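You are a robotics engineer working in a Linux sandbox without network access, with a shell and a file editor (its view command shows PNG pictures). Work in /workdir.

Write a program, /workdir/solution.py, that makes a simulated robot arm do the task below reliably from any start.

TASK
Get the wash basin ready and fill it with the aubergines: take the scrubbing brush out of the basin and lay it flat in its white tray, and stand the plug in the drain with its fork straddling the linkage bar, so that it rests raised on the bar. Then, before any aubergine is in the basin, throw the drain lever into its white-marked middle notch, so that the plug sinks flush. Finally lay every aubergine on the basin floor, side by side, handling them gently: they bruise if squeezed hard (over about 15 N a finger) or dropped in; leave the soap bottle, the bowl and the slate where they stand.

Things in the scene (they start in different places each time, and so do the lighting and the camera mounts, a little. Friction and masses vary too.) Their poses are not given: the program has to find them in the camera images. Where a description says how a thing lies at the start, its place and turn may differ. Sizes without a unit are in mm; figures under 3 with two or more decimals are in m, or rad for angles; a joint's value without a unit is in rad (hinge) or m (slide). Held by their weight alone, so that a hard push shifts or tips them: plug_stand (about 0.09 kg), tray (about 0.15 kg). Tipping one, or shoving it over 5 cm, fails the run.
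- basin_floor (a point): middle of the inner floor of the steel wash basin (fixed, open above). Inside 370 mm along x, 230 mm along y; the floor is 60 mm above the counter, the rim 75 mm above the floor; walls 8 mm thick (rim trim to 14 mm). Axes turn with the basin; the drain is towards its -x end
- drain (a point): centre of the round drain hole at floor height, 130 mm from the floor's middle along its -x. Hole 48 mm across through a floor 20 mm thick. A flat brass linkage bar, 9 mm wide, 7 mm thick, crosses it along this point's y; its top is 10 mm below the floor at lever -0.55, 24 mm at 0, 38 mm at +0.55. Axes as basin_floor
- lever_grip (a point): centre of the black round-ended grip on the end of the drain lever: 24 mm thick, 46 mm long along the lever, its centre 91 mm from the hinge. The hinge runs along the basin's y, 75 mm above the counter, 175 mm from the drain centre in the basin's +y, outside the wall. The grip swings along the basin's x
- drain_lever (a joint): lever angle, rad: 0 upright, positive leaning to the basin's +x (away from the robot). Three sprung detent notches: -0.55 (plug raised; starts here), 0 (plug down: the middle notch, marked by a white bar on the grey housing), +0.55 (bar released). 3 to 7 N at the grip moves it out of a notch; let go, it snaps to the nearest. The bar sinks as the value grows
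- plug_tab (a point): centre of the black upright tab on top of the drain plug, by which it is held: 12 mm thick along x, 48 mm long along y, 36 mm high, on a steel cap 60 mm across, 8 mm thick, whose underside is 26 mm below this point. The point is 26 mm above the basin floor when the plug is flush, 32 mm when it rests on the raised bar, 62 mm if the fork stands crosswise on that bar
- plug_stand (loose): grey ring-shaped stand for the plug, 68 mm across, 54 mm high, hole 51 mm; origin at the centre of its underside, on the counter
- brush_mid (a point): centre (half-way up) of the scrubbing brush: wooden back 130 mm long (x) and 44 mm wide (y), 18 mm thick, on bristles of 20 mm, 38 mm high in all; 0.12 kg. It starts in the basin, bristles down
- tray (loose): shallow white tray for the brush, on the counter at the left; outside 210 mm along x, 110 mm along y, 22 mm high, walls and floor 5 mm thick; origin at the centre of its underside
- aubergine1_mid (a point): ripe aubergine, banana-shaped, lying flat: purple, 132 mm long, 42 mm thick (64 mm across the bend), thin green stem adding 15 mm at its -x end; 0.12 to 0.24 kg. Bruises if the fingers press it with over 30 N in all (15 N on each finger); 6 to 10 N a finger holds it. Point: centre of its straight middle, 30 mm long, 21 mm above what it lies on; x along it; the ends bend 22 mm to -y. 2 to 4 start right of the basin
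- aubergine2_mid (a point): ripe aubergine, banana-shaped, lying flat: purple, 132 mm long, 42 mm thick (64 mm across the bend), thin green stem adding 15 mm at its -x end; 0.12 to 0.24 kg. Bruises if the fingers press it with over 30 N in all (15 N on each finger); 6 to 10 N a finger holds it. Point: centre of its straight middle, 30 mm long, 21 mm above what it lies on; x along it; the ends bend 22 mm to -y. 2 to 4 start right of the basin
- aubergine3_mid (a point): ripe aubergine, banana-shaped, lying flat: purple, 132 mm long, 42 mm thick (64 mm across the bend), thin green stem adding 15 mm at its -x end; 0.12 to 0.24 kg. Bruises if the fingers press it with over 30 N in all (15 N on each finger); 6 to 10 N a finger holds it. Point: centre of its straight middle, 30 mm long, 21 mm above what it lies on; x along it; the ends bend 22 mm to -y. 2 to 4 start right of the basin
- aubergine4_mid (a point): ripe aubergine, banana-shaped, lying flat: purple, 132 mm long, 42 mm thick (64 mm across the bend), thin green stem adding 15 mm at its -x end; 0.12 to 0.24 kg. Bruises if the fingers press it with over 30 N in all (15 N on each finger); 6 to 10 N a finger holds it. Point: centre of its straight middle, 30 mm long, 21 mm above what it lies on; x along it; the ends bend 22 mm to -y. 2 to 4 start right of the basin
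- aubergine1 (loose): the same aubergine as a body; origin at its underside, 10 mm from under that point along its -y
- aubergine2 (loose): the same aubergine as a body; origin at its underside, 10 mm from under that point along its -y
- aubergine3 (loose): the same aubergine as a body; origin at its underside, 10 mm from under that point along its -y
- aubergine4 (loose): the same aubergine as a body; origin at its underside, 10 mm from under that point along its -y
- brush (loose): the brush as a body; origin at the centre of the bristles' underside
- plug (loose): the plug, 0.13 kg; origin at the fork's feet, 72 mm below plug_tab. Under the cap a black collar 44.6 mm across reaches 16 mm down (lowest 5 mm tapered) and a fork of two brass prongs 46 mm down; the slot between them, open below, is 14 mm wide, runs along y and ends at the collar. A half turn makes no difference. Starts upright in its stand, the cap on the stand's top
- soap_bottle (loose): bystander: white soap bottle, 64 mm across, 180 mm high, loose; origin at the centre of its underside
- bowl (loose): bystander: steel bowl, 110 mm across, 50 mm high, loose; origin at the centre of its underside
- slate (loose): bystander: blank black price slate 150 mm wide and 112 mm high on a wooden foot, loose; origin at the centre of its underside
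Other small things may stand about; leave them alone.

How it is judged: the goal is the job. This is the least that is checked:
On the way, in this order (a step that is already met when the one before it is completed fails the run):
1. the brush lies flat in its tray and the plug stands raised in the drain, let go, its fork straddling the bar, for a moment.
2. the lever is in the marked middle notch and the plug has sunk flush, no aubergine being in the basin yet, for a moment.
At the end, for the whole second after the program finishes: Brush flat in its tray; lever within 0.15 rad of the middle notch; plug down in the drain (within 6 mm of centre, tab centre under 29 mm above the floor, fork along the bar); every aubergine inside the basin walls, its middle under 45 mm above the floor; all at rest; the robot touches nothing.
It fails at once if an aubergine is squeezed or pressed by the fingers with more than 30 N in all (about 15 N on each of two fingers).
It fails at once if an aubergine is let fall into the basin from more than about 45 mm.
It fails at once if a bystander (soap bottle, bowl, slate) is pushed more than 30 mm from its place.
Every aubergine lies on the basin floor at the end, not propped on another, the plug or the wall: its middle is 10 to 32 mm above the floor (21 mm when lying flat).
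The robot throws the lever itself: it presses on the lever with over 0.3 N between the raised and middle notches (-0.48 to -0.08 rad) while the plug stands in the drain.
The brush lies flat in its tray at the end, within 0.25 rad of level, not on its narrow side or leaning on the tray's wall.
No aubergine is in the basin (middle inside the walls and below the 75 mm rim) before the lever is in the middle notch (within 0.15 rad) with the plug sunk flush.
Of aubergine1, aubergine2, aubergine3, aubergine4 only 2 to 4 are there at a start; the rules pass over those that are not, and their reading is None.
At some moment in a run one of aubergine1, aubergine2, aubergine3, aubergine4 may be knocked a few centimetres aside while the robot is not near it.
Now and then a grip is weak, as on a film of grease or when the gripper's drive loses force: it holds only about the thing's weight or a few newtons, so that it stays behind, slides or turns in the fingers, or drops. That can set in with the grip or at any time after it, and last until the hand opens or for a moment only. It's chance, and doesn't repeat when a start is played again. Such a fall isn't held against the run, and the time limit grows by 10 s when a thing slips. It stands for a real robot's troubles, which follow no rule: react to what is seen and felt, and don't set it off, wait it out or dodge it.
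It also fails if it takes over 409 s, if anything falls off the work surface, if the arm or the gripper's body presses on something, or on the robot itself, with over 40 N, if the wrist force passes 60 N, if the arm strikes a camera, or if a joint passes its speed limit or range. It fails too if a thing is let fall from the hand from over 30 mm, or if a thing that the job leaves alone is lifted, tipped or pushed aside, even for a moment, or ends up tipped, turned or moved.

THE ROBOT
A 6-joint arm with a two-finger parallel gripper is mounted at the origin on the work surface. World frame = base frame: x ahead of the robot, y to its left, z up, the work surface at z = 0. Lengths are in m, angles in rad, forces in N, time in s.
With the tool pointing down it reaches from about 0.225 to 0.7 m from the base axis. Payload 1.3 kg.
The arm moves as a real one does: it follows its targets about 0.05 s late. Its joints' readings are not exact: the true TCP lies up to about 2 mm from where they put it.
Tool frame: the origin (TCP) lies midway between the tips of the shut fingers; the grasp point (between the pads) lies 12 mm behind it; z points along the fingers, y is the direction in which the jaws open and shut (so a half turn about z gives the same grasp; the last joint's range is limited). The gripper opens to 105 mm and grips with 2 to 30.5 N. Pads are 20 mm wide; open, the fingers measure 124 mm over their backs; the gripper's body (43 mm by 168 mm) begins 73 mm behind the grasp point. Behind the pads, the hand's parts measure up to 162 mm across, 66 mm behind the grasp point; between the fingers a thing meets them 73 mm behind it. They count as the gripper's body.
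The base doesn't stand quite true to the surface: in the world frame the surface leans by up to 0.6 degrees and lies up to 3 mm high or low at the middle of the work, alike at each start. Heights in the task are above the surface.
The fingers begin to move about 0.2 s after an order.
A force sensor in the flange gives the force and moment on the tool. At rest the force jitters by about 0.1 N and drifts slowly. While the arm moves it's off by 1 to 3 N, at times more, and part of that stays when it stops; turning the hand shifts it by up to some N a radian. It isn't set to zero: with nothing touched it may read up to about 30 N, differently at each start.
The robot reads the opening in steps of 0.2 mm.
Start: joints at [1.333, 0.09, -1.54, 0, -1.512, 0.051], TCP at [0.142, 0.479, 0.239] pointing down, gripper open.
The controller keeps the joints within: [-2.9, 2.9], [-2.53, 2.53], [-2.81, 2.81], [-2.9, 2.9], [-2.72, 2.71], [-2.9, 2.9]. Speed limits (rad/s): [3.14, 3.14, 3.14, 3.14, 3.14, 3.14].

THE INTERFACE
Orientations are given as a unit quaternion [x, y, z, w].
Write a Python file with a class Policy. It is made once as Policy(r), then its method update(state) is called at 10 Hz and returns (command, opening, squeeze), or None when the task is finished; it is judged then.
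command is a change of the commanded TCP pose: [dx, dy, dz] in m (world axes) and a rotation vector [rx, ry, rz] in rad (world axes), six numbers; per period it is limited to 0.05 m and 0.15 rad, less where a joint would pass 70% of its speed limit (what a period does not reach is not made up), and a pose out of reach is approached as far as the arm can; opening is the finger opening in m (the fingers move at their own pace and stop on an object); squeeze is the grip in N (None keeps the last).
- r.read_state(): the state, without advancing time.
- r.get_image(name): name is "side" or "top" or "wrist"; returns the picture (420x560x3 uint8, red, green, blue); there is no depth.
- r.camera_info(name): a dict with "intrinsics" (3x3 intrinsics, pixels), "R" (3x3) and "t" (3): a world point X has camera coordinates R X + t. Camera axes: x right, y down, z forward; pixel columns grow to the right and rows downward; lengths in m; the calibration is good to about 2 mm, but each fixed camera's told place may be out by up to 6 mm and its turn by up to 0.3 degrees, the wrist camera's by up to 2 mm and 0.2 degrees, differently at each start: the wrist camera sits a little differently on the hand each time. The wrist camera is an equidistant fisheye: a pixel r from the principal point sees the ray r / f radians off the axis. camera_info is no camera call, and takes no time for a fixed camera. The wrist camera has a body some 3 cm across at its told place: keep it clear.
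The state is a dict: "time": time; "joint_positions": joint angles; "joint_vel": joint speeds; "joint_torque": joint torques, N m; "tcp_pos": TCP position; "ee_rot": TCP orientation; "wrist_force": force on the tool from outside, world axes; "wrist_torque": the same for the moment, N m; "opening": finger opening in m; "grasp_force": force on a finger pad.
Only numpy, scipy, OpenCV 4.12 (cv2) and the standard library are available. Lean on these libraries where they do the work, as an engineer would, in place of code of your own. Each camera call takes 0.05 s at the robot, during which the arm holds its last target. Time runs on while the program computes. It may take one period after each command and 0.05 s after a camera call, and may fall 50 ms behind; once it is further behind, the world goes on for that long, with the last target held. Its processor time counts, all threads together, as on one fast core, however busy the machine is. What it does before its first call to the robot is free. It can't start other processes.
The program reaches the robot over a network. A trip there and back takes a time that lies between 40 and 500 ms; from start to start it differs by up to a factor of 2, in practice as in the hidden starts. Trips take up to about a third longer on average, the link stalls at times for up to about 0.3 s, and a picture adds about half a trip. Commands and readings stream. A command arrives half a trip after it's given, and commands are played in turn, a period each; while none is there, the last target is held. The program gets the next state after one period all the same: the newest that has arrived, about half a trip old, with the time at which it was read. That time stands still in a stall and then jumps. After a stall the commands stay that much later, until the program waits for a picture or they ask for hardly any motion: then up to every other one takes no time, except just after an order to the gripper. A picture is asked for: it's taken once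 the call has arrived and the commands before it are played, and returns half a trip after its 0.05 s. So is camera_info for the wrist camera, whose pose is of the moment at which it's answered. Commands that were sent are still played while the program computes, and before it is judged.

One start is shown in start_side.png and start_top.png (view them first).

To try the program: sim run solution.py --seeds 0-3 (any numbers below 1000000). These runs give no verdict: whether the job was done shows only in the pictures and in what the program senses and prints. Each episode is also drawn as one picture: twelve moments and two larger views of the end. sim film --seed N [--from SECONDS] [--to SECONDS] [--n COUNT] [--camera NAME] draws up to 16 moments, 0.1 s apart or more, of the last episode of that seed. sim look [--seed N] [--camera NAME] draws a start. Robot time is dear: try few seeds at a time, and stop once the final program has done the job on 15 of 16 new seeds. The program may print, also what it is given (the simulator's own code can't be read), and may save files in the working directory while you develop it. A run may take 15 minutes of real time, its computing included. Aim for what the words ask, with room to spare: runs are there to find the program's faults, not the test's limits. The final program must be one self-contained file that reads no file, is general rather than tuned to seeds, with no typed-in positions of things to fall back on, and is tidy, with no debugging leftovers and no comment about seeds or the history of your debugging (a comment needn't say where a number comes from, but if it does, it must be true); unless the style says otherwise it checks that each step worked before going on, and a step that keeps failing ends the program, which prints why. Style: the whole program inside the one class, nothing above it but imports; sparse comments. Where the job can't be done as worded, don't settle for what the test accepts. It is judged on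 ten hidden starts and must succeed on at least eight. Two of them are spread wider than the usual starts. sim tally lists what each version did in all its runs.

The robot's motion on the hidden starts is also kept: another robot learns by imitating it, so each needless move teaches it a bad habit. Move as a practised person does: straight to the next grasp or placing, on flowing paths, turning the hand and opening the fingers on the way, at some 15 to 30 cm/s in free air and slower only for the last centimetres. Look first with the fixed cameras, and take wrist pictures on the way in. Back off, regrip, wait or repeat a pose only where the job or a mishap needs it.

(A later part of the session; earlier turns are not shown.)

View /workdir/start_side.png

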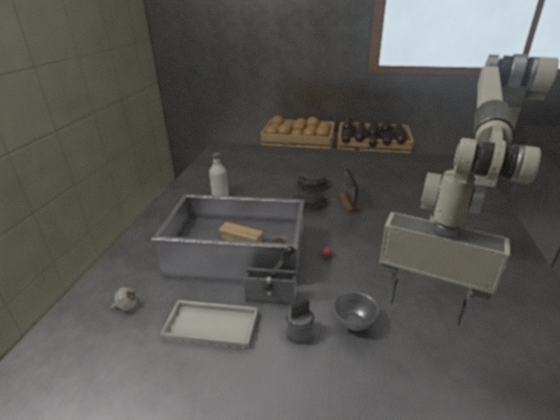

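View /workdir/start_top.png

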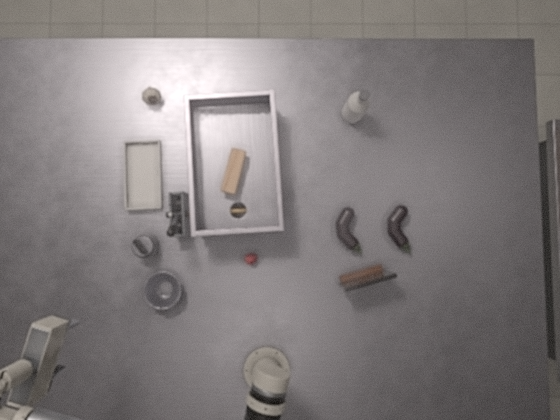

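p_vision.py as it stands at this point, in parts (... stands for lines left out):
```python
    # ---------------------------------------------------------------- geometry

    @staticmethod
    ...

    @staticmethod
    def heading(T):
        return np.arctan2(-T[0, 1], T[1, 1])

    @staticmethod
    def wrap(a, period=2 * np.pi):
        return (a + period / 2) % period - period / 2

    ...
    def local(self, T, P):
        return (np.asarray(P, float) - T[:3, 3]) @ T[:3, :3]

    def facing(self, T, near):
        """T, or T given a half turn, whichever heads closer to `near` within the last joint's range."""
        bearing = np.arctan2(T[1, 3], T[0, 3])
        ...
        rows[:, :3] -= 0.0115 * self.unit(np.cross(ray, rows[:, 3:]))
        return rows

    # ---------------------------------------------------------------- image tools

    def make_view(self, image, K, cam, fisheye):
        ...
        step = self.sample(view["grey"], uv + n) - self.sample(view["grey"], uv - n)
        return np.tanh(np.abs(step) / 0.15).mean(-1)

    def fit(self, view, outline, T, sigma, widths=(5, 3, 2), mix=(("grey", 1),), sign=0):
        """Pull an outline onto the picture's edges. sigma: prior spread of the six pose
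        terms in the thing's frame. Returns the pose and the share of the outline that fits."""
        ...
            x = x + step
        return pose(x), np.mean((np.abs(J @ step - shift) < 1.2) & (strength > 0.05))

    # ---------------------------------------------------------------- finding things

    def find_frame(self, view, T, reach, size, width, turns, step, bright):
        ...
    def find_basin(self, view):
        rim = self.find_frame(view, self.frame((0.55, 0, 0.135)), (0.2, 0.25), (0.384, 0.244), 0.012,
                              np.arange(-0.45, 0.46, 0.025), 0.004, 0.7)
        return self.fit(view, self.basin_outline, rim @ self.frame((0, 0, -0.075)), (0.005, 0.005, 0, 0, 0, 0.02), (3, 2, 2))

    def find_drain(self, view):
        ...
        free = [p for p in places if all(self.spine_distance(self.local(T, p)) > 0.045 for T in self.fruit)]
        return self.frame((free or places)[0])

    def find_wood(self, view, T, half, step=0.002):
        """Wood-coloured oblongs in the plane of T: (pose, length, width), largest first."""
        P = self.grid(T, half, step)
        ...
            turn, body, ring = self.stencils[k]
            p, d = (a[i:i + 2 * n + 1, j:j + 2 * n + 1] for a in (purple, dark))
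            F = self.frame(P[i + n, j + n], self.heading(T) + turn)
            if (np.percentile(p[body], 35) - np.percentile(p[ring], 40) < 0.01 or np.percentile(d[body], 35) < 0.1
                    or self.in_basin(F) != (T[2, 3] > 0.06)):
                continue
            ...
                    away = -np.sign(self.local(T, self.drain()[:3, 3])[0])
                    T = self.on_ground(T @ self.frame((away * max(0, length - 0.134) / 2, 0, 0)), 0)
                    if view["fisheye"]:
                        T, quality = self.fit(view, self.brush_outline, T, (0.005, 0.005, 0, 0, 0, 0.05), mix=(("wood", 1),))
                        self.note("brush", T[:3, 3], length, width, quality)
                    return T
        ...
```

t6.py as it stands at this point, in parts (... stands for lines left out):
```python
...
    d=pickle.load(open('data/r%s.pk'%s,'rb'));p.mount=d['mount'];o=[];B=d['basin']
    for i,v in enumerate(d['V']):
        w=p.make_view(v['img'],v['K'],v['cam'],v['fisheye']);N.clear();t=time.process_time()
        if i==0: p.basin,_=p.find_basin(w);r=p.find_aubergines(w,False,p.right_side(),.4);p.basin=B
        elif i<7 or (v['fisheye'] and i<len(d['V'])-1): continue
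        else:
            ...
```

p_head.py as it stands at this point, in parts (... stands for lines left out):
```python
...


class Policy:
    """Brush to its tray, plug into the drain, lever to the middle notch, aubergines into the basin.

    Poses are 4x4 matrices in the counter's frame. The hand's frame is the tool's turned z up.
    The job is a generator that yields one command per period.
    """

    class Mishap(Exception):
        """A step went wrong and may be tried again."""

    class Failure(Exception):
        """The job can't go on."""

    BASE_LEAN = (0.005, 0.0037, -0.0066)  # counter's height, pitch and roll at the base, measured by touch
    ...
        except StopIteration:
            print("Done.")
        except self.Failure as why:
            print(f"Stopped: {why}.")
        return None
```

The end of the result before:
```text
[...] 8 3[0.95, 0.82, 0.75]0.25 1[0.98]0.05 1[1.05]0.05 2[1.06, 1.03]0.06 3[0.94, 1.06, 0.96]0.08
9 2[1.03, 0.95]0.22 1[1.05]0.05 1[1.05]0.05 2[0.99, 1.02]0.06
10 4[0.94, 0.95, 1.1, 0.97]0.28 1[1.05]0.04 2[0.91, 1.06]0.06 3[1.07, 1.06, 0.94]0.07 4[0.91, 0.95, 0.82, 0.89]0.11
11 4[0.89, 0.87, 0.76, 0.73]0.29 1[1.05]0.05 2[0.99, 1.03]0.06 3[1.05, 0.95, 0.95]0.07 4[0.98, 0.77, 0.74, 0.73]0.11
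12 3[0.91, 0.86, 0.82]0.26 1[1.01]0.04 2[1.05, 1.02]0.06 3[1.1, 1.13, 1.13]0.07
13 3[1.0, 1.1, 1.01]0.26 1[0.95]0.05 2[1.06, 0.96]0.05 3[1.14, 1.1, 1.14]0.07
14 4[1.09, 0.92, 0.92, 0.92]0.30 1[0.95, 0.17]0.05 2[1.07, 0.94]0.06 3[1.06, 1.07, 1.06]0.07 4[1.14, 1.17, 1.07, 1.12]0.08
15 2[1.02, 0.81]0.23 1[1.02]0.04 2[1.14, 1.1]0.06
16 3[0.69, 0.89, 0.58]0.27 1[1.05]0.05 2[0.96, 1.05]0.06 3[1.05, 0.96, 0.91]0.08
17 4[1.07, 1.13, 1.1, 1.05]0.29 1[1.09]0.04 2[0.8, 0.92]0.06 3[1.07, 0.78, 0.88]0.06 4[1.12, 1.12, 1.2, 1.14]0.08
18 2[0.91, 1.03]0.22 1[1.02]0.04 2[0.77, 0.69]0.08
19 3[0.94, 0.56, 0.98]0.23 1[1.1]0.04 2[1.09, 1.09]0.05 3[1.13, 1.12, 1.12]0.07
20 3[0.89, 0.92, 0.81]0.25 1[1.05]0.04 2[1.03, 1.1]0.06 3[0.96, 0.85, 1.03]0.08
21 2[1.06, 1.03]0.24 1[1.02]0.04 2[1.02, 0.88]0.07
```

```bash
cd /workdir; python3 - <<'E'
from ed import *
rep('p_vision.py','np.percentile(p[ring], 40) < 0.01 ','np.percentile(p[ring], 40) < 0.006 ')
rep('p_task.py','self.right_side(), 0.4)','self.right_side(), 0.45)')
E
./run.sh; sed -i 's/right_side(),.4)/right_side(),.45)/' t6.py; OMP_NUM_THREADS=1 python3 t6.py | cut -d']' -f1 | tr '\n' ';'; echo
cat > drop2.py <<'E'
_B2=Policy
class Policy(_B2):
    k=0;n=0;was=None;op=0
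    def update(s,st):
        c=super().update(st)
        if c is None: return c
        if s.width is not None and s.was is None: s.n+=1; s.k=0
        s.was=s.width; s.k+=1
        if s.width is not None and WHEN.get(s.n)==s.k: s.op=3; print('forced drop',st['time'],s.local(s.basin,s.pose[:3,3]).round(3))
        if s.op: s.op-=1; return c[0],.075,c[2]
        return c
E
./rund.sh 21 '{1:9,4:9,6:23}' drop2.py & ./rund.sh 20 '{1:14,5:24}' drop2.py & ./rund.sh 19 '{1:18,4:15,6:26}' drop2.py & ./rund.sh 11 '{1:12,5:26,7:21}' drop2.py; wait; cat rund{21,20,19,11}.log > all.log; python3 ends.py all.log
```

View /workdir/pics/z.png

```text
2 3[1.07, 1.1, 1.07;3 2[1.12, 1.05;4 4[0.98, 0.98, 1.06, 1.05;5 2[0.98, 1.09;6 2[0.99, 0.98;7 4[1.04, 1.05, 1.09, 1.06;8 3[0.95, 0.82, 0.75;9 2[1.03, 0.95;10 4[0.94, 0.95, 1.1, 0.97;11 4[0.89, 0.87, 0.76, 0.73;12 3[0.91, 0.86, 0.82;13 3[1.0, 1.1, 1.01, 0.28, 0.36;14 4[1.09, 0.92, 0.92, 0.92;15 2[1.02, 0.81;16 3[0.69, 0.89, 0.58;17 4[1.07, 1.13, 1.1, 1.05;18 2[0.91, 1.03;19 3[0.94, 0.56, 0.98;20 3[0.89, 0.92, 0.81;21 2[1.06, 1.03;
seed 21: ran (12.7 s, 0.48 s of it while the program computed)
   {'wrist_N': 2.29, 'joint_speed': 0.31}
    forced drop 6.8167 [-0.047  0.098  0.115]
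    7.9 s, putting the brush in its tray: it slipped from the fingers.
    Stopped: the brush is lost.
seed 21 drawn, picture: /workdir/pics/film_51_21.png
seed 11: ran (15.77 s, 0.53 s of it while the program computed)
   {'wrist_N': 27.64, 'joint_speed': 0.27}
    forced drop 7.125 [0.038 0.182 0.116]
    8.1 s, putting the brush in its tray: it slipped from the fingers.
    11.6 s, putting the brush in its tray: the fingers closed to 29 mm.
    13.1 s, putting the brush in its tray: there is no room for the hand.
    13.8 s, putting the brush in its tray: there is no room for the hand.
    14.4 s, putting the brush in its tray: there is no room for the hand.
    Stopped: putting the brush in its tray failed 5 times.
seed 11 drawn, picture: /workdir/pics/film_54_11.png
seed 19: ran (58.85 s, 0.89 s of it while the program computed)
   {'wrist_N': 27.54, 'joint_speed': 0.44}
    forced drop 7.95 [-0.03   0.275  0.079]
    11.7 s, putting the brush in its tray: the brush does not lie in the tray.
    forced drop 37.75 [-0.019 -0.132  0.11 ]
    38.9 s, laying an aubergine in the basin: it slipped from the fingers.
    forced drop 54.675 [ 0.102 -0.019  0.11 ]
    55.8 s, laying an aubergine in the basin: it slipped from the fingers.
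    Done.
seed 19 drawn, picture: /workdir/pics/film_53_19.png
seed 20: ran (66.52 s, 0.97 s of it while the program computed)
   {'wrist_N': 13.03, 'joint_speed': 0.43}
    forced drop 7.6 [-0.04   0.176  0.116]
    8.7 s, putting the brush in its tray: it slipped from the fingers.
    47.2 s, laying an aubergine in the basin: it slipped from the fingers.
    Done.
seed 20 drawn, picture: /workdir/pics/film_52_20.png
```

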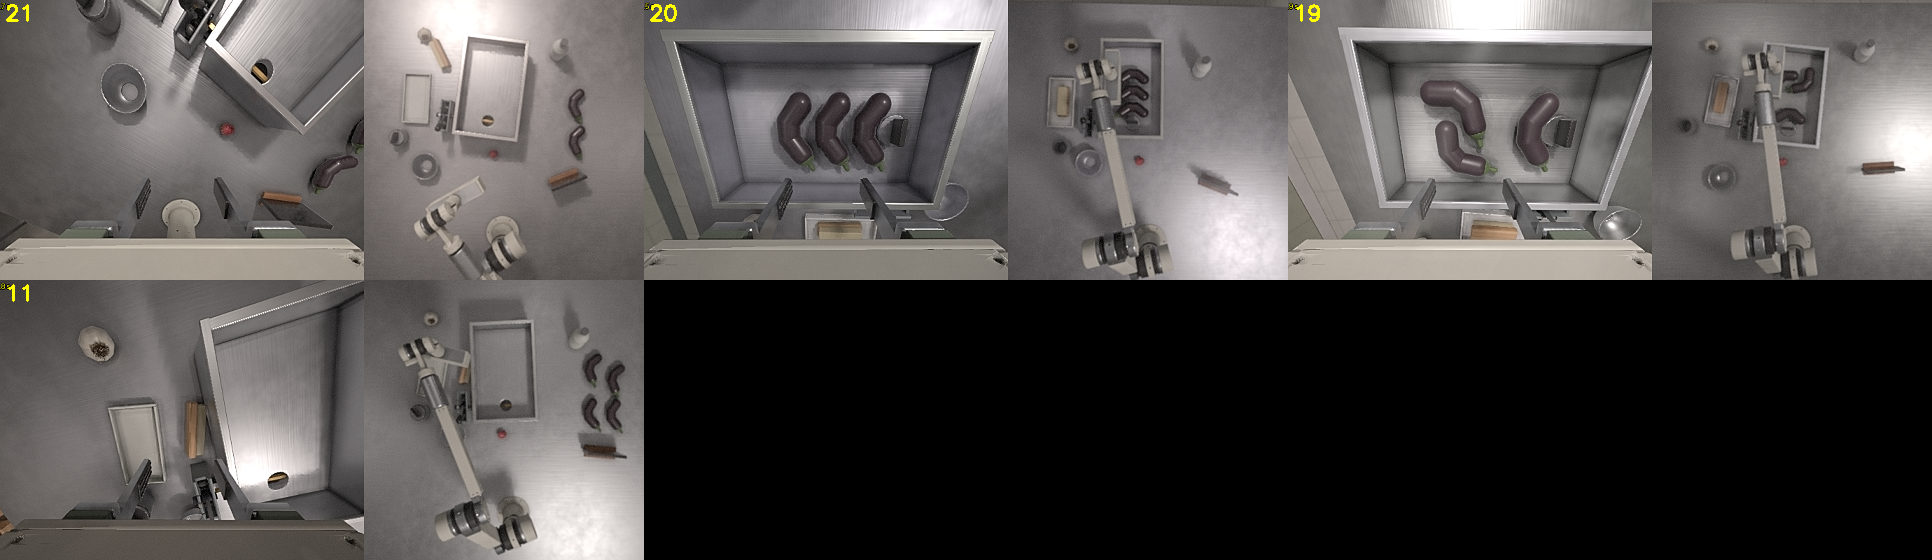

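```bash
cd /workdir; cat > p_head.py <<'E'
import itertools

import cv2
import numpy as np
from scipy.spatial.transform import Rotation


class Policy:
    """Brush to its tray, plug into the drain, lever to the middle notch, aubergines into the basin.

    Poses are 4x4 matrices in the counter's frame; the hand's frame is the tool's, turned z up.
    A grip is the hand's pose in the frame of the thing it holds.
    The job is a generator that yields one command per period.
    """

    class Mishap(Exception):
        """A step went wrong and may be tried again."""

    class Failure(Exception):
        """The job can't go on."""

    # The counter's height, pitch and roll in the robot's base frame, measured by touch.
    COUNTER = (0.005, 0.0037, -0.0066)
    UPPER_ARM, FOREARM, SHOULDER, WRIST, STRETCH = 0.3287, 0.4705, 0.219, 0.2848, 0.788
    SPEED, ACCEL, PERIOD = 0.28, 0.7, 0.1
    TRIES, DEADLINE = 5, 380
    NOTCHES = (-0.55, 0.0, 0.55)
    SPINE = np.array([[-0.045, -0.022, 0], [-0.015, 0, 0], [0.015, 0, 0], [0.045, -0.022, 0]])

    def __init__(self, r):
        cv2.setNumThreads(1)
        self.r = r
        self.counter = self.frame((0, 0, self.COUNTER[0]), 0, *self.COUNTER[1:])
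        self.stencils = [self.stencil(turn) for turn in np.arange(24) * np.pi / 12]
        self.opening, self.squeeze = 0.105, 10.0
        self.load, self.least_width, self.lift = None, None, 0.0
        self.forces, self.doubtful, self.dropped = [], [], None
        self.lever, self.aligned = self.NOTCHES[0], False
        self.steps = self.job()

    def update(self, state):
        self.sense(state)
        self.forces = self.forces[-14:] + [state["wrist_force"][2]]
        try:
            return next(self.steps), self.opening, self.squeeze
        except StopIteration:
            print("Done.")
        except self.Failure as why:
            print(f"Stopped: {why}.")
        return None

E
python3 - <<'E'
from ed import *
f='p_vision.py';t='p_task.py'
s=open(t).read()
a=s.index('    # ---------------------------------------------------------------- sensing')
new='''    # The job

    def job(self):
        self.survey()
        self.view = yield from self.persist("putting the brush in its tray", self.shelve_brush)
        self.view = yield from self.persist("standing the plug in the drain", self.fit_plug)
        yield from self.persist("throwing the lever", self.throw_lever)
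        for _ in range(3 * self.count + 3):
            if (yield from self.persist("laying the aubergines in the basin", self.lay_aubergine)):
                return
        raise self.Failure("the aubergines will not stay side by side on the floor")

    def persist(self, what, step):
        for _ in range(self.TRIES):
            if self.state["time"] > self.DEADLINE:
                raise self.Failure(f"time ran out while {what}")
            try:
                return (yield from step())
            except self.Mishap as why:
                print(f"{self.state['time']:.1f} s, {what}: {why}.")
        raise self.Failure(f"{what} failed {self.TRIES} times")

    def survey(self):
        self.pose = self.hand
        self.fixed = {name: self.read_camera(name) for name in ("top", "side")}
        self.lens, cam = self.read_camera("wrist")
        self.mount = np.linalg.inv(self.hand) @ cam
        top, side = self.look_from("top"), self.look_from("side")
        self.basin, quality = self.find_basin(top)
        if quality < 0.25:
            raise self.Failure("the basin is not to be seen")
        self.tray = self.find_tray(top)
        self.brush = self.find_brush(top, self.basin, (0.185, 0.115))
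        right_side = (0.5, self.basin[1, 3] - 0.4), (0.3, 0.29)
        self.fruit = self.find_aubergines(top, False, right_side, 0.45)[:4]
        self.count = len(self.fruit)
        if self.brush is None or not self.fruit:
            raise self.Failure("the brush or the aubergines are not to be seen")
        self.plug, *self.other_plugs = self.find_plugs(top, side)
        self.stand = self.raised(self.plug, -0.08)
        self.bottle = self.find_bottle(top, side)
        self.slates = [T for T, _, _ in self.find_wood(top, self.frame((*right_side[0], 0.02)), (0.42, 0.28))]

    def align(self, seen, expected):
        """Take the top camera's error, as the wrist camera shows it on one thing, out of all it found."""
        shift = seen[:2, 3] - expected[:2, 3]
        self.note("align", shift)
        for T in (self.fixed["top"][1], self.basin, self.tray, self.plug, self.stand, self.bottle,
                  *self.other_plugs, *self.slates, *self.fruit):
            T[:2, 3] += shift
        self.aligned = True

    # The brush

    def shelve_brush(self):
        view = yield from self.look(self.above(self.facing(self.brush, 0.3), 0.19, 0.03), 0.075)
        brush = self.find_brush(view, self.brush, (0.2, 0.2))
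        if brush is None:
            top = yield from self.overview()
            self.brush = self.find_brush(top, self.basin @ self.frame((0, 0.2, 0)), (0.38, 0.36))
            if self.brush is None:
                raise self.Failure("the brush is lost")
            raise self.Mishap("the brush is not where it was expected")
        if not self.aligned:
            self.align(brush, self.brush)
        yield from self.move_brush(brush)
        view = yield from self.look(self.plug_hover(), 0.05)
        if not self.shows_brush(view, self.brush):
            brush = self.find_brush(self.look_from("top"), self.tray, (0.2, 0.15))
            if brush is None or not self.in_tray(brush):
                raise self.Mishap("the brush does not lie in the tray")
        return view

    def move_brush(self, brush):
        self.brush = brush = self.facing(brush, self.heading(self.pose))
        scene = self.scene()
        grips = [self.frame((0, 0, 0.031)) @ self.tilted(*tilt, 0.012) for tilt in self.tilts(0.12, 0.08)]
        grip, opening = self.choose_grip(brush, grips, (0.075, 0.058), scene)
        spots = [self.tray @ self.frame((x, y, 0.007 - 0.022 * roll), roll=roll)
                 for roll in (0, -0.1, -0.2, -0.3) for y in (0, 0.007, 0.014) for x in (0, 0.015)]
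        gaps = self.clearance([s @ grip for s in spots], 0.056, scene, None)
        spot = spots[np.argmax(np.minimum(gaps, 0.014) - 1e-4 * np.arange(len(spots)))]
        self.note("spot", self.local(self.tray, spot[:3, 3]), gaps[0], gaps.max())
        yield from self.pick(brush @ grip, opening, scene, 20, (0.034, 0.05))
        if self.state["opening"] < 0.04:
            yield from self.let_go(opening)
            raise self.Mishap("the brush lies on its narrow side")
        self.load, self.lift = self.balls(grip, self.brush_balls()), 0.03
        try:
            for _ in range(2):
                if (yield from self.set_down(spot @ grip, scene)):
                    break
        except self.Mishap:
            self.brush = self.on_ground(self.lost_at @ np.linalg.inv(grip), 0)
            raise
        yield from self.let_go(0.056)
        self.brush = self.on_ground(spot, 0)

    def shows_brush(self, view, T):
        P = self.grid(self.raised(T, 0.038), (0.055, 0.012), 0.004)
        seen = self.visible(view, P)
        wood = self.sample(view["wood"], self.project(view, P))[seen]
        self.note("shows", seen.mean(), np.percentile(wood, [5, 50]) if seen.any() else 0)
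        return seen.mean() > 0.3 and np.percentile(wood, 10) > max(0.12, 0.75 * np.median(wood))

    def in_tray(self, brush):
        corners = self.apply(brush, list(itertools.product((-0.065, 0.065), (-0.022, 0.022), [0])))
        return (np.abs(self.local(self.tray, corners)[:, :2]) < (0.105, 0.055)).all()

    # The plug

    def drain(self):
        return self.basin @ self.frame((-0.13, 0, 0))

    def over_drain(self, x, y, z):
        return self.drain() @ self.frame((x, y, z), -np.pi / 2)

    def plug_hover(self):
        return self.above(self.facing(self.plug @ self.frame(yaw=np.pi / 2), -0.3), self.plug[2, 3] + 0.07, 0.015)

    def plug_at(self, T):
        in_stand = np.linalg.norm(T[:2, 3] - self.stand[:2, 3]) < 0.015
        on_bar = np.linalg.norm(T[:2, 3] - self.drain()[:2, 3]) < 0.012
        return self.on_ground(T, 0.08 if in_stand else 0.062 if on_bar else 0.072)

    def fit_plug(self):
        view, self.view = self.view, None
        reach = 0.034 if view else 0.05
        view = view or (yield from self.look(self.plug_hover(), 0.05))
        if not self.is_seated(view):
            plug = self.sight_plug(view, reach)
            if plug is None and self.other_plugs:
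                self.plug = self.other_plugs.pop(0)
                raise self.Mishap("the plug is not where it was expected")
            if plug is None:
                raise self.Failure("the plug is not seen standing upright, so its tab can't be gripped")
            if self.other_plugs:
                self.stand, self.other_plugs = self.raised(plug, -0.08), []
            yield from self.move_plug(plug)
        self.plug = self.raised(self.drain(), 0.032)
        view = yield from self.look(self.over_drain(-0.02, 0.125, 0.155), 0.06)
        if not self.is_seated(view):
            self.plug = self.plug_at(self.plug)
            raise self.Mishap("the plug does not stand in the drain")
        return view

    def move_plug(self, plug):
        quarter = self.frame(yaw=-np.pi / 2)
        self.plug = plug = self.facing(plug @ quarter, self.heading(self.pose)) @ quarter.T
        scene = self.scene(plug=False)
        grips = [self.raised(quarter, 0.006) @ self.tilted(*tilt, 0.012) for tilt in self.tilts(0.15, 0)]
        grip, opening = self.choose_grip(plug, grips, (0.04,), scene)
        yield from self.pick(plug @ grip, opening, scene, 15, (0.008, 0.016))
        self.load, self.lift = self.balls(grip, self.plug_balls()), 0.055
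        try:
            for nudge in ((0, 0), (0, 0), (0, 0.003), (0, -0.003), (0.002, 0), (-0.002, 0)):
                yield from self.travel(self.drain() @ self.frame((0, 0.04, 0.105)) @ grip, scene)
                view = yield from self.snap()
                self.check_hold()
                grip = self.measure_grip(view, grip)
                drain = self.find_drain(view)
                if drain is not None:
                    self.align(drain, self.drain())
                if (yield from self.insert(self.drain() @ self.frame((*nudge, 0.033)) @ grip)):
                    break
                print("The plug met something on its way into the drain.")
            else:
                raise self.Failure("the plug will not go into the drain")
        except self.Mishap:
            self.plug = self.plug_at(self.lost_at @ np.linalg.inv(grip))
            raise
        yield from self.let_go(0.04)

    def insert(self, seat):
        rows = self.path([self.pose, self.raised(seat, 0.052), seat], [0, 0.01, 0])
        yield from self.follow(rows, creep=0.04, creep_over=0.045, touch=True)
        short = self.pose[2, 3] - seat[2, 3]
        self.note("insert", self.hand[:3, 3] - seat[:3, 3], self.touched)
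        self.lift = max(0.045 - short, 0)
        return short < 0.004

    def sight_plug(self, view, reach):
        scores, poses = self.match_tab(view, self.plug, np.arange(0, np.pi, np.pi / 20), (reach, reach), 0.002)
        plug, quality = self.fit(view, self.plug_outline, poses[scores.argmax()], (0.003, 0.003, 0, 0, 0, 0.08))
        self.note("plug", scores.max(), quality, plug[:3, 3] - self.plug[:3, 3])
        return plug if scores.max() > 0.65 and quality > 0.55 else None

    def measure_grip(self, view, grip):
        """The grip as the wrist picture shows it: the plug may have slid or swung between the pads."""
        expected, best = self.hand @ np.linalg.inv(grip), (-np.inf, None)
        y, z = np.meshgrid(np.arange(-0.008, 0.0081, 0.001), np.r_[-0.022:-0.0055:0.001, 0, 0.006, 0.009])
        for swing in (0, 0.08, -0.08, 0.16, -0.16):
            T = expected @ self.frame(roll=swing)
            P = self.apply(T, np.dstack([0 * y, y, z]))
            score = sum(self.edge_map(view, self.plug_outline, T, P + x * T[:3, 0]) for x in (-0.001, 0, 0.001)) / 3
            score -= 4 * np.abs(y) + 0.1 * (z != 0) + 0.4 * abs(swing)
            if score.max() > best[0]:
                T[:3, 3] = P.reshape(-1, 3)[score.argmax()]
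                best = (score.max(), T)
        plug, quality = self.fit(view, self.plug_outline, best[1], (0.002, 0.002, 0.0002, 0.02, 0, 0), (4, 3, 2))
        self.note("held", best[0], self.local(expected, plug[:3, 3]), Rotation.from_matrix(expected[:3, :3].T @ plug[:3, :3]).as_rotvec(), quality)
        return np.linalg.inv(plug) @ self.hand if quality > 0.4 else grip

    def is_seated(self, view):
        if not self.in_basin(self.plug):
            return False
        seat = self.raised(self.drain(), 0.032)
        scores, poses = self.match_tab(view, seat, (-0.2, -0.1, 0, 0.1, 0.2), (0.005, 0.005), 0.001)
        plug, quality = self.fit(view, self.plug_outline, poses[scores.argmax()], (0.002, 0.002, 0, 0, 0, 0.08))
        self.note("seated", scores.max(), quality, self.local(seat, plug[:3, 3]), self.heading(plug) - self.heading(seat))
        return scores.max() > 0.7 and quality > 0.6 and np.linalg.norm(plug[:2, 3] - seat[:2, 3]) < 0.007

    def sinking(self, before, after):
        """How far the plug has sunk between two pictures from one place, by the change in its size."""
        def patch(view, depth, half):
            P = self.grid(self.raised(self.drain(), 0.032 - depth), (half, half), 0.0004)
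            plan = self.sample(view["grey"], self.project(view, P))
            return plan - cv2.GaussianBlur(plan, (0, 0), 5)

        plug = patch(before, 0, 0.033)
        disc = cv2.circle(np.zeros_like(plug), (len(plug) // 2,) * 2, 80, 1, -1)
        return max((0, 0.002, 0.004, 0.006, 0.008), key=lambda depth: cv2.matchTemplate(
            patch(after, depth, 0.037), plug, cv2.TM_CCORR_NORMED, mask=disc).max())

    # The lever

    def lever_frame(self, angle):
        return self.drain() @ self.frame((0, 0.175, 0.015), pitch=angle) @ self.frame((0, 0, 0.091))

    def astride_lever(self, angle, lead):
        """The open fingers either side of the grip's end, rising as it rolls on the pad that pushes it."""
        x, y, z = self.local(self.drain(), self.apply(self.lever_frame(angle), (0, 0, 0.011)))
        return self.over_drain(x - np.sign(self.lever) * lead, y, z - 0.014 + 0.012 * abs(angle - self.lever))

    def throw_lever(self):
        if self.lever:
            stroke = [self.astride_lever(a, 0.018) for a in np.linspace(1, 0.07, 5) * self.lever]
            yield from self.travel(self.astride_lever(self.lever, 0.007), self.scene(lever=False), 0.025, 0.06)
            yield from self.follow(self.path([self.pose] + stroke, [0.005] * 6), speed=0.1)
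            self.lever, self.lift = 0.0, 0.005
        view = yield from self.look(self.over_drain(-0.02, 0.125, 0.155), 0.07, lever=False)
        if self.lever_score(view, 0) < 0.55:
            view = yield from self.look(self.over_drain(0, 0.19, 0.155), 0.1)
            self.lever = max(self.NOTCHES, key=lambda angle: self.lever_score(view, angle))
            raise self.Mishap("the lever was not seen in the middle notch")
        self.note("sunk", self.sinking(self.view, view), self.lever_score(view, 0))
        if self.sinking(self.view, view) < 0.003:
            yield from self.travel(self.over_drain(0, 0, 0.045), self.scene(plug=False), 0.02, 0.0,
                                   creep=0.015, touch=True)
            self.lift = 0.01
            raise self.Mishap("the plug had not sunk and was pressed down")
        self.plug = self.raised(self.drain(), 0.026)

    def lever_score(self, view, angle):
        T = self.lever_frame(angle)
        return self.dark_map(view, self.lever_outline, T, self.grid(self.frame(T[:3, 3]), (0.005, 0.005), 0.001)).max()

    # The aubergines

    def lay_aubergine(self):
        """Lay one aubergine; True once all are seen to lie in the basin."""
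        target = self.next_fruit()
        if target is None:
            return (yield from self.check_basin())
        inside = self.in_basin(target)
        height = 0.18 if inside or target is self.dropped else 0.11
        view = yield from self.look(self.above(self.facing(target, -0.6), height, 0.01), 0.064)
        seen = self.find_aubergines(view, height > 0.135, (target[:2, 3], (height, height + 0.02)))
        self.refresh_fruit(seen)
        waiting = [T for T in seen if not self.is_laid(T) or (target is self.dropped and self.is_stray(T))]
        if waiting:
            yield from self.move_aubergine(min(waiting, key=lambda T: self.offset(T, target) - 5 * T[2, 3]))
        elif any(T is target for T in self.fruit):
            self.doubtful.append(target)
            yield from self.search_fruit()
            raise self.Mishap("the aubergine is not where it was expected")
        return False

    def move_aubergine(self, fruit):
        scene = self.scene(without=fruit)
        level = np.linalg.inv(fruit) @ self.facing(self.frame(fruit[:3, 3], self.heading(fruit)), self.heading(self.pose))
        grips = [level @ self.tilted(pitch, roll, 0.011 - 0.016 * abs(roll)) for pitch, roll in self.tilts(0.12, 0.12)]
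        grip, opening = self.choose_grip(fruit, grips, (0.064, 0.054), scene)
        glance = not self.in_basin(fruit) and any(map(self.in_basin, self.fruit))
        top = yield from self.pick(fruit @ grip, opening, scene, 9, (0.037, 0.056), glance)
        self.fruit = [T for T in self.fruit if T is not fruit]
        self.load, self.lift = self.balls(grip, self.aubergine_balls()), 0.025
        try:
            for last_try in (False, True):
                if top:
                    self.refresh_fruit(self.find_aubergines(top), trust=0.007)
                scene = self.scene()
                slot = self.find_slot(grip, scene)
                if (yield from self.set_down(slot @ grip, scene)) or last_try:
                    break
                print("The aubergine met something above the floor.")
                top = yield from self.overview()
        except self.Mishap:
            self.dropped = self.on_ground(self.lost_at @ np.linalg.inv(grip), 0.021)
            self.fruit.append(self.dropped)
            raise
        self.note("laid", self.hand[:3, 3] - (slot @ grip)[:3, 3], self.touched, self.local(self.basin, slot[:3, 3]))
        yield from self.let_go(0.054)
        self.fruit.append(self.on_ground(slot, 0.021))

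    def check_basin(self):
        middle = np.mean([self.local(self.basin, T[:3, 3])[0] for T in self.fruit] or 0)
        view = yield from self.look(self.basin @ self.frame((middle, 0.05, 0.13), -np.pi / 2), 0.08)
        self.fruit = self.find_aubergines(view)[:self.count]
        if len(self.fruit) < self.count:
            yield from self.search_fruit()
        if len(self.fruit) < self.count:
            raise self.Mishap("an aubergine is missing")
        return self.next_fruit() is None

    def search_fruit(self):
        top = yield from self.overview()
        self.fruit = self.find_aubergines(top, True, ((0.5, -0.1), (0.32, 0.55)), 0.5)[:self.count]

    def next_fruit(self):
        def cost(T):
            doubts = sum(self.offset(T, G) < 0.02 for G in self.doubtful)
            return np.linalg.norm(T[:2, 3] - self.pose[:2, 3]) - 10 * T[2, 3] + 2 * doubts

        return min((T for T in self.fruit if T is self.dropped or not self.is_laid(T)), key=cost, default=None)

    def refresh_fruit(self, found, trust=0.0):
        """New sightings replace the aubergines remembered nearest to them, unless within `trust` of one."""
        fresh = [next((G for G in self.fruit if self.offset(T, G) < trust), T) for T in found]
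        moved = [T for T in fresh if all(self.offset(T, G) > 0.03 for G in self.fruit)]
        unseen = [T for T in self.fruit if all(self.offset(T, G) > 0.03 for G in fresh)]
        unseen.sort(key=lambda T: (T is self.dropped, -min([self.offset(T, G) for G in moved], default=0)))
        self.fruit = (fresh + unseen)[:self.count - (self.load is not None)]

    def offset(self, F, G):
        a, b = self.apply(F, self.SPINE)[:, :2], self.apply(G, self.SPINE)[:, :2]
        return min(np.linalg.norm(a - c, axis=1).mean() for c in (b, b[::-1]))

    def is_laid(self, T):
        """Whether an aubergine lies on the basin's floor, resting on nothing else."""
        spine = self.apply(T, self.aubergine_balls()[:7, :3])
        x, y, z = self.local(self.basin, spine).T
        return bool(np.abs(x).max() < 0.169 and np.abs(y).max() < 0.099 and z.mean() < 0.029
                    and np.hypot(x + 0.13, y).min() > 0.043
                    and all(self.spine_distance(self.local(G, spine)).min() > 0.033
                            for G in self.fruit if G is not T and G[2, 3] < T[2, 3] + 0.008))

    def is_stray(self, T):
        """Whether a fallen aubergine lies out of the row and can be picked up again."""
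        x, y, _ = self.local(self.basin, T[:3, 3])
        askew = abs(self.wrap(self.heading(T) - self.heading(self.basin) + np.pi / 2)) > 0.4 or abs(y) > 0.025
        in_the_way = x < 0.04 and not all(map(self.in_basin, self.fruit))
        room = self.clearance([self.raised(T, -0.011)], 0.054, self.scene(without=T), None)[0]
        return (askew or in_the_way) and room > 0

    def find_slot(self, grip, scene):
        """The free place nearest the plug: in the row across the basin if there is one, else any."""
        wanted = 0.005 if self.count > 3 else 0.009
        row = [(x, 0, -np.pi / 2) for x in np.arange(-0.068, 0.155, 0.003)]
        anywhere = itertools.product(np.arange(-0.11, 0.151, 0.02), np.arange(-0.075, 0.076, 0.025),
                                     np.array([-2, 0, 2, -1, 1]) * np.pi / 4)
        for places in (row, anywhere):
            slots = [self.basin @ self.frame((x, y, 0.0225), yaw) for x, y, yaw in places]
            hands = np.array([s @ grip for s in slots])
            twist = self.wrap(np.arctan2(hands[:, 1, 0], hands[:, 0, 0]) - np.arctan2(hands[:, 1, 3], hands[:, 0, 3]))
            gaps = np.where(np.abs(twist) < 2.7, self.clearance(hands, 0.054, scene, self.load), -1)
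            if gaps.max() > 0.002:
                return slots[np.minimum(gaps, wanted).argmax()]
        raise self.Failure("there is no room for another aubergine")

    # Handling

    def in_basin(self, T):
        return bool((np.abs(self.local(self.basin, T[:3, 3])[:2]) < (0.185, 0.115)).all())

    def on_ground(self, T, height):
        in_tray = (np.abs(self.local(self.tray, T[:3, 3])[:2]) < (0.1, 0.05)).all()
        ground = 0.06 if self.in_basin(T) else 0.005 * in_tray
        return self.frame((T[0, 3], T[1, 3], ground + height), self.heading(T))

    def above(self, T, z, short):
        """A level hand pose at height z, a little short of T as the hand comes."""
        back = self.pose[:2, 3] - T[:2, 3]
        xy = T[:2, 3] + self.unit(back) * min(short, np.linalg.norm(back))
        return self.frame((*xy, z), self.heading(T))

    def tilted(self, pitch, roll, depth):
        return self.frame(pitch=pitch, roll=roll) @ self.frame((0, 0, -depth))

    @staticmethod
    def tilts(pitch, roll):
        pairs = {(pitch * a, roll * b) for a in range(-3, 4) for b in range(-3, 4)}
        return sorted(pairs, key=lambda t: (abs(t[0]) + 1.5 * abs(t[1]), t))

    def choose_grip(self, thing, grips, openings, scene):
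        """The earliest of the grips and openings that leaves the hand enough room."""
        poses = [thing @ g for g in grips]
        gaps = np.array([self.clearance(poses, o, scene, None) for o in openings])
        merit = np.minimum(gaps, 0.01) - 1e-4 * np.arange(len(grips)) - 0.002 * np.arange(len(openings))[:, None]
        o, g = np.unravel_index(merit.argmax(), merit.shape)
        self.note("grip", g, o, gaps[o, g], gaps[0, 0])
        if gaps[o, g] < -0.003:
            raise self.Mishap("there is no room for the hand")
        return grips[g], openings[o]

    def pick(self, pose, opening, scene, squeeze, widths, glance=False):
        """Grasp; with `glance`, return a top picture taken while the fingers close."""
        self.squeeze = squeeze
        yield from self.travel(pose, scene, 0.04, opening, creep=0.09, touch=True, wait=False)
        if self.touched:
            self.lift = 0.02
            raise self.Mishap("the fingers met something on the way in")
        self.opening, before = widths[0] - 0.004, self.state
        yield from self.hold(1)
        top = self.look_from("top") if glance else None
        for _ in range(30):
            yield from self.hold(1)
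            width, force = self.state["opening"], self.state["grasp_force"]
            still = self.state["time"] > before["time"] + 0.05 and abs(width - before["opening"]) < 0.0005
            if (still and width < opening - 0.004) or (width < widths[1] and force > 0.7 * squeeze):
                break
            before = self.state
        self.note("picked", width, force, self.hand[:3, 3] - pose[:3, 3])
        if not widths[0] <= width <= widths[1]:
            yield from self.let_go(opening)
            raise self.Mishap(f"the fingers closed to {width * 1000:.0f} mm")
        self.least_width = widths[0]
        return top

    def check_hold(self):
        if self.least_width and self.state["opening"] < self.least_width:
            self.lost_at, self.load, self.least_width = self.hand, None, None
            raise self.Mishap("it slipped from the fingers")

    def set_down(self, pose, scene):
        """Carry the load to a pose; False if it met something well above it."""
        yield from self.travel(pose, scene, 0.04, creep=0.05, touch=True)
        self.lift = 0.02
        return self.pose[2, 3] < pose[2, 3] + 0.015

    def let_go(self, opening):
        self.opening, self.load, self.least_width, self.lift = opening, None, None, 0.035
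        yield from self.hold(4)

'''
open(t,'w').write(new+s[a:])
rep(t,'# ---------------------------------------------------------------- sensing','# Sensing')
rep(t,'# ---------------------------------------------------------------- room to move','# Room to move')
rep(t,'# ---------------------------------------------------------------- motion','# Motion')
rep(f,'# ---------------------------------------------------------------- geometry','# Geometry')
rep(f,'# ---------------------------------------------------------------- image tools','# Image tools')
rep(f,'# ---------------------------------------------------------------- finding things','# Finding things')
rep(t,'def scene(self, plug=True, lever=True, fruit=None)','def scene(self, plug=True, lever=True, without=None)')
rep(t,'for T in self.fruit if fruit is None else fruit:','for T in (T for T in self.fruit if T is not without):')
rep(t,'for y in (-0.017, 0.017) for z in (0.005,)])','for y in (-0.017, 0.017)])')
rep(t,'(x, y, z, 0.006) for x in np.linspace(-0.06','(x, y, 0.005, 0.006) for x in np.linspace(-0.06')
rep(f,'''    def facing(''','''    def raised(self, T, height):
        return self.frame((0, 0, height)) @ T

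    def facing(''')
rep(f,'''        return np.arctan2(-T[0, 1], T[1, 1])''','''        return np.arctan2(T[1, 0], T[0, 0])''')
rep(f,'''    def wrap(a, period=2 * np.pi):''','''    def wrap(a, period=2 * np.pi):''')
rep(f,'sigma, widths=(5, 3, 2), mix','sigma, widths=(3, 2, 2), mix')
rep(f,'(0.005, 0.005, 0, 0, 0, 0.05), mix=(("wood", 1),))','(0.005, 0.005, 0, 0, 0, 0.05), (5, 3, 2), (("wood", 1),))')
rep(f,'(0.005, 0.005, 0, 0, 0, 0.02), (3, 2, 2))','(0.005, 0.005, 0, 0, 0, 0.02))')
rep(f,'''    def find_wood(self, view, T, half, step=0.002):''','''    def find_wood(self, view, T, half, step=0.002):''')
s=open('drop2.py').read().replace('s.width','s.least_width');open('drop2.py','w').write(s)
E
./run.sh 22-25; bash sm.sh 22 23 24 25; python3 show.py 22 | grep -e picked -e spot;  python3 ends.py
```

```text
seed 22: ran (65.05 s, 1.12 s of it while the program computed)
   {'wrist_N': 13.73, 'joint_speed': 0.43}
    Done.
seed 23: ran (82.23 s, 1.97 s of it while the program computed)
   {'wrist_N': 12.44, 'joint_speed': 0.41}
    39.5 s, laying the aubergines in the basin: it slipped from the fingers.
    44.3 s, laying the aubergines in the basin: the fingers closed to 33 mm.
    59.2 s, laying the aubergines in the basin: the aubergine is not where it was expected.
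    Done.
seed 24: ran (66.52 s, 1.36 s of it while the program computed)
   {'wrist_N': 13.51, 'joint_speed': 0.42}
    14.2 s, standing the plug in the drain: it slipped from the fingers.
    Done.
seed 25: ran (44.61 s, 0.77 s of it while the program computed)
   {'wrist_N': 15.55, 'joint_speed': 0.42}
    Done.
4 run
== 22
5.3 align [0.0062 0.0023]
13.6 plug 1.4087 0.8987 [-0.004  -0.0021 -0.    ]
18.8 held 0.7209 [-0.0003 -0.0002  0.    ] [-0.004  0.    -0.   ] 0.9091
18.8 drain 1.8924 0.8875 [-0.0041 -0.0006 -0.    ]
18.8 align [-0.0041 -0.0008]
20.8 insert [0.     0.0003 0.0013] 0.0
23.1 seated 1.4246 0.9873 [-0.0018  0.0015 -0.    ] 0.0034
26.0 sunk 0.008 0.9789
== 23
4.8 align [0.0029 0.0053]
12.1 plug 1.3567 0.9359 [-0.0082 -0.0028 -0.    ]
18.0 held 0.6948 [ 0.0003  0.0008 -0.    ] [-0.0158  0.      0.    ] 0.8409
18.0 drain 1.9582 0.8875 [-0.0032 -0.0001  0.    ]
18.0 align [-0.0032  0.0003]
20.0 insert [-0.0003 -0.0002 -0.0008] 0.0
22.1 seated 1.317 0.9367 [-0.0027 -0.0017 -0.    ] 0.0006
25.1 sunk 0.006 0.9864
== 24
4.6 align [ 0.0069 -0.0031]
11.7 plug 1.4196 0.9367 [ 0.0035  0.0031 -0.    ]
15.3 plug 1.3829 0.8861 [ 0.0013 -0.0002 -0.    ]
20.4 held 0.7057 [ 0.0016 -0.0007 -0.    ] [-0.0031  0.     -0.    ] 0.94
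20.4 drain 1.8755 0.85 [-0.003  -0.0055  0.    ]
20.4 align [-0.003  -0.0055]
22.4 insert [-0.0001  0.0001  0.0008] 0.0
24.5 seated 1.3828 0.9367 [-0.0019  0.0013 -0.    ] 0.0035
27.4 sunk 0.006 0.9886
38.7 grip 1.0 0.0 0.0235 0.0083
== 25
4.5 align [0.0071 0.0014]
11.9 plug 1.0534 0.9367 [ 0.0003  0.0038 -0.    ]
16.5 held 0.6075 [ 0.0007  0.0016 -0.    ] [-0.0027  0.     -0.    ] 0.7391
16.5 drain 1.9315 0.9375 [-0.0024  0.003  -0.    ]
16.5 align [-0.0026  0.0029]
18.4 insert [-0.0004  0.      0.0003] 0.0
20.5 seated 1.34 0.8861 [-0.0015 -0.0004 -0.    ] 0.0048
23.3 sunk 0.006 0.9933
5.3 spot [-0.    -0.     0.007] 0.0692 0.1244
7.1 picked 0.0438 19.9956 [ 0.      0.0003 -0.0005]
15.2 picked 0.012 14.9977 [-0.0013  0.0005 -0.001 ]
30.5 picked 0.0425 7.7955 [-0.0003 -0.0002 -0.0008]
38.9 picked 0.0429 7.717 [-0.001  -0.0005 -0.002 ]
47.7 picked 0.0432 7.6517 [-0.0006 -0.0003 -0.001 ]
57.1 picked 0.0429 7.7657 [-0.0009 -0.0001 -0.0016]
```

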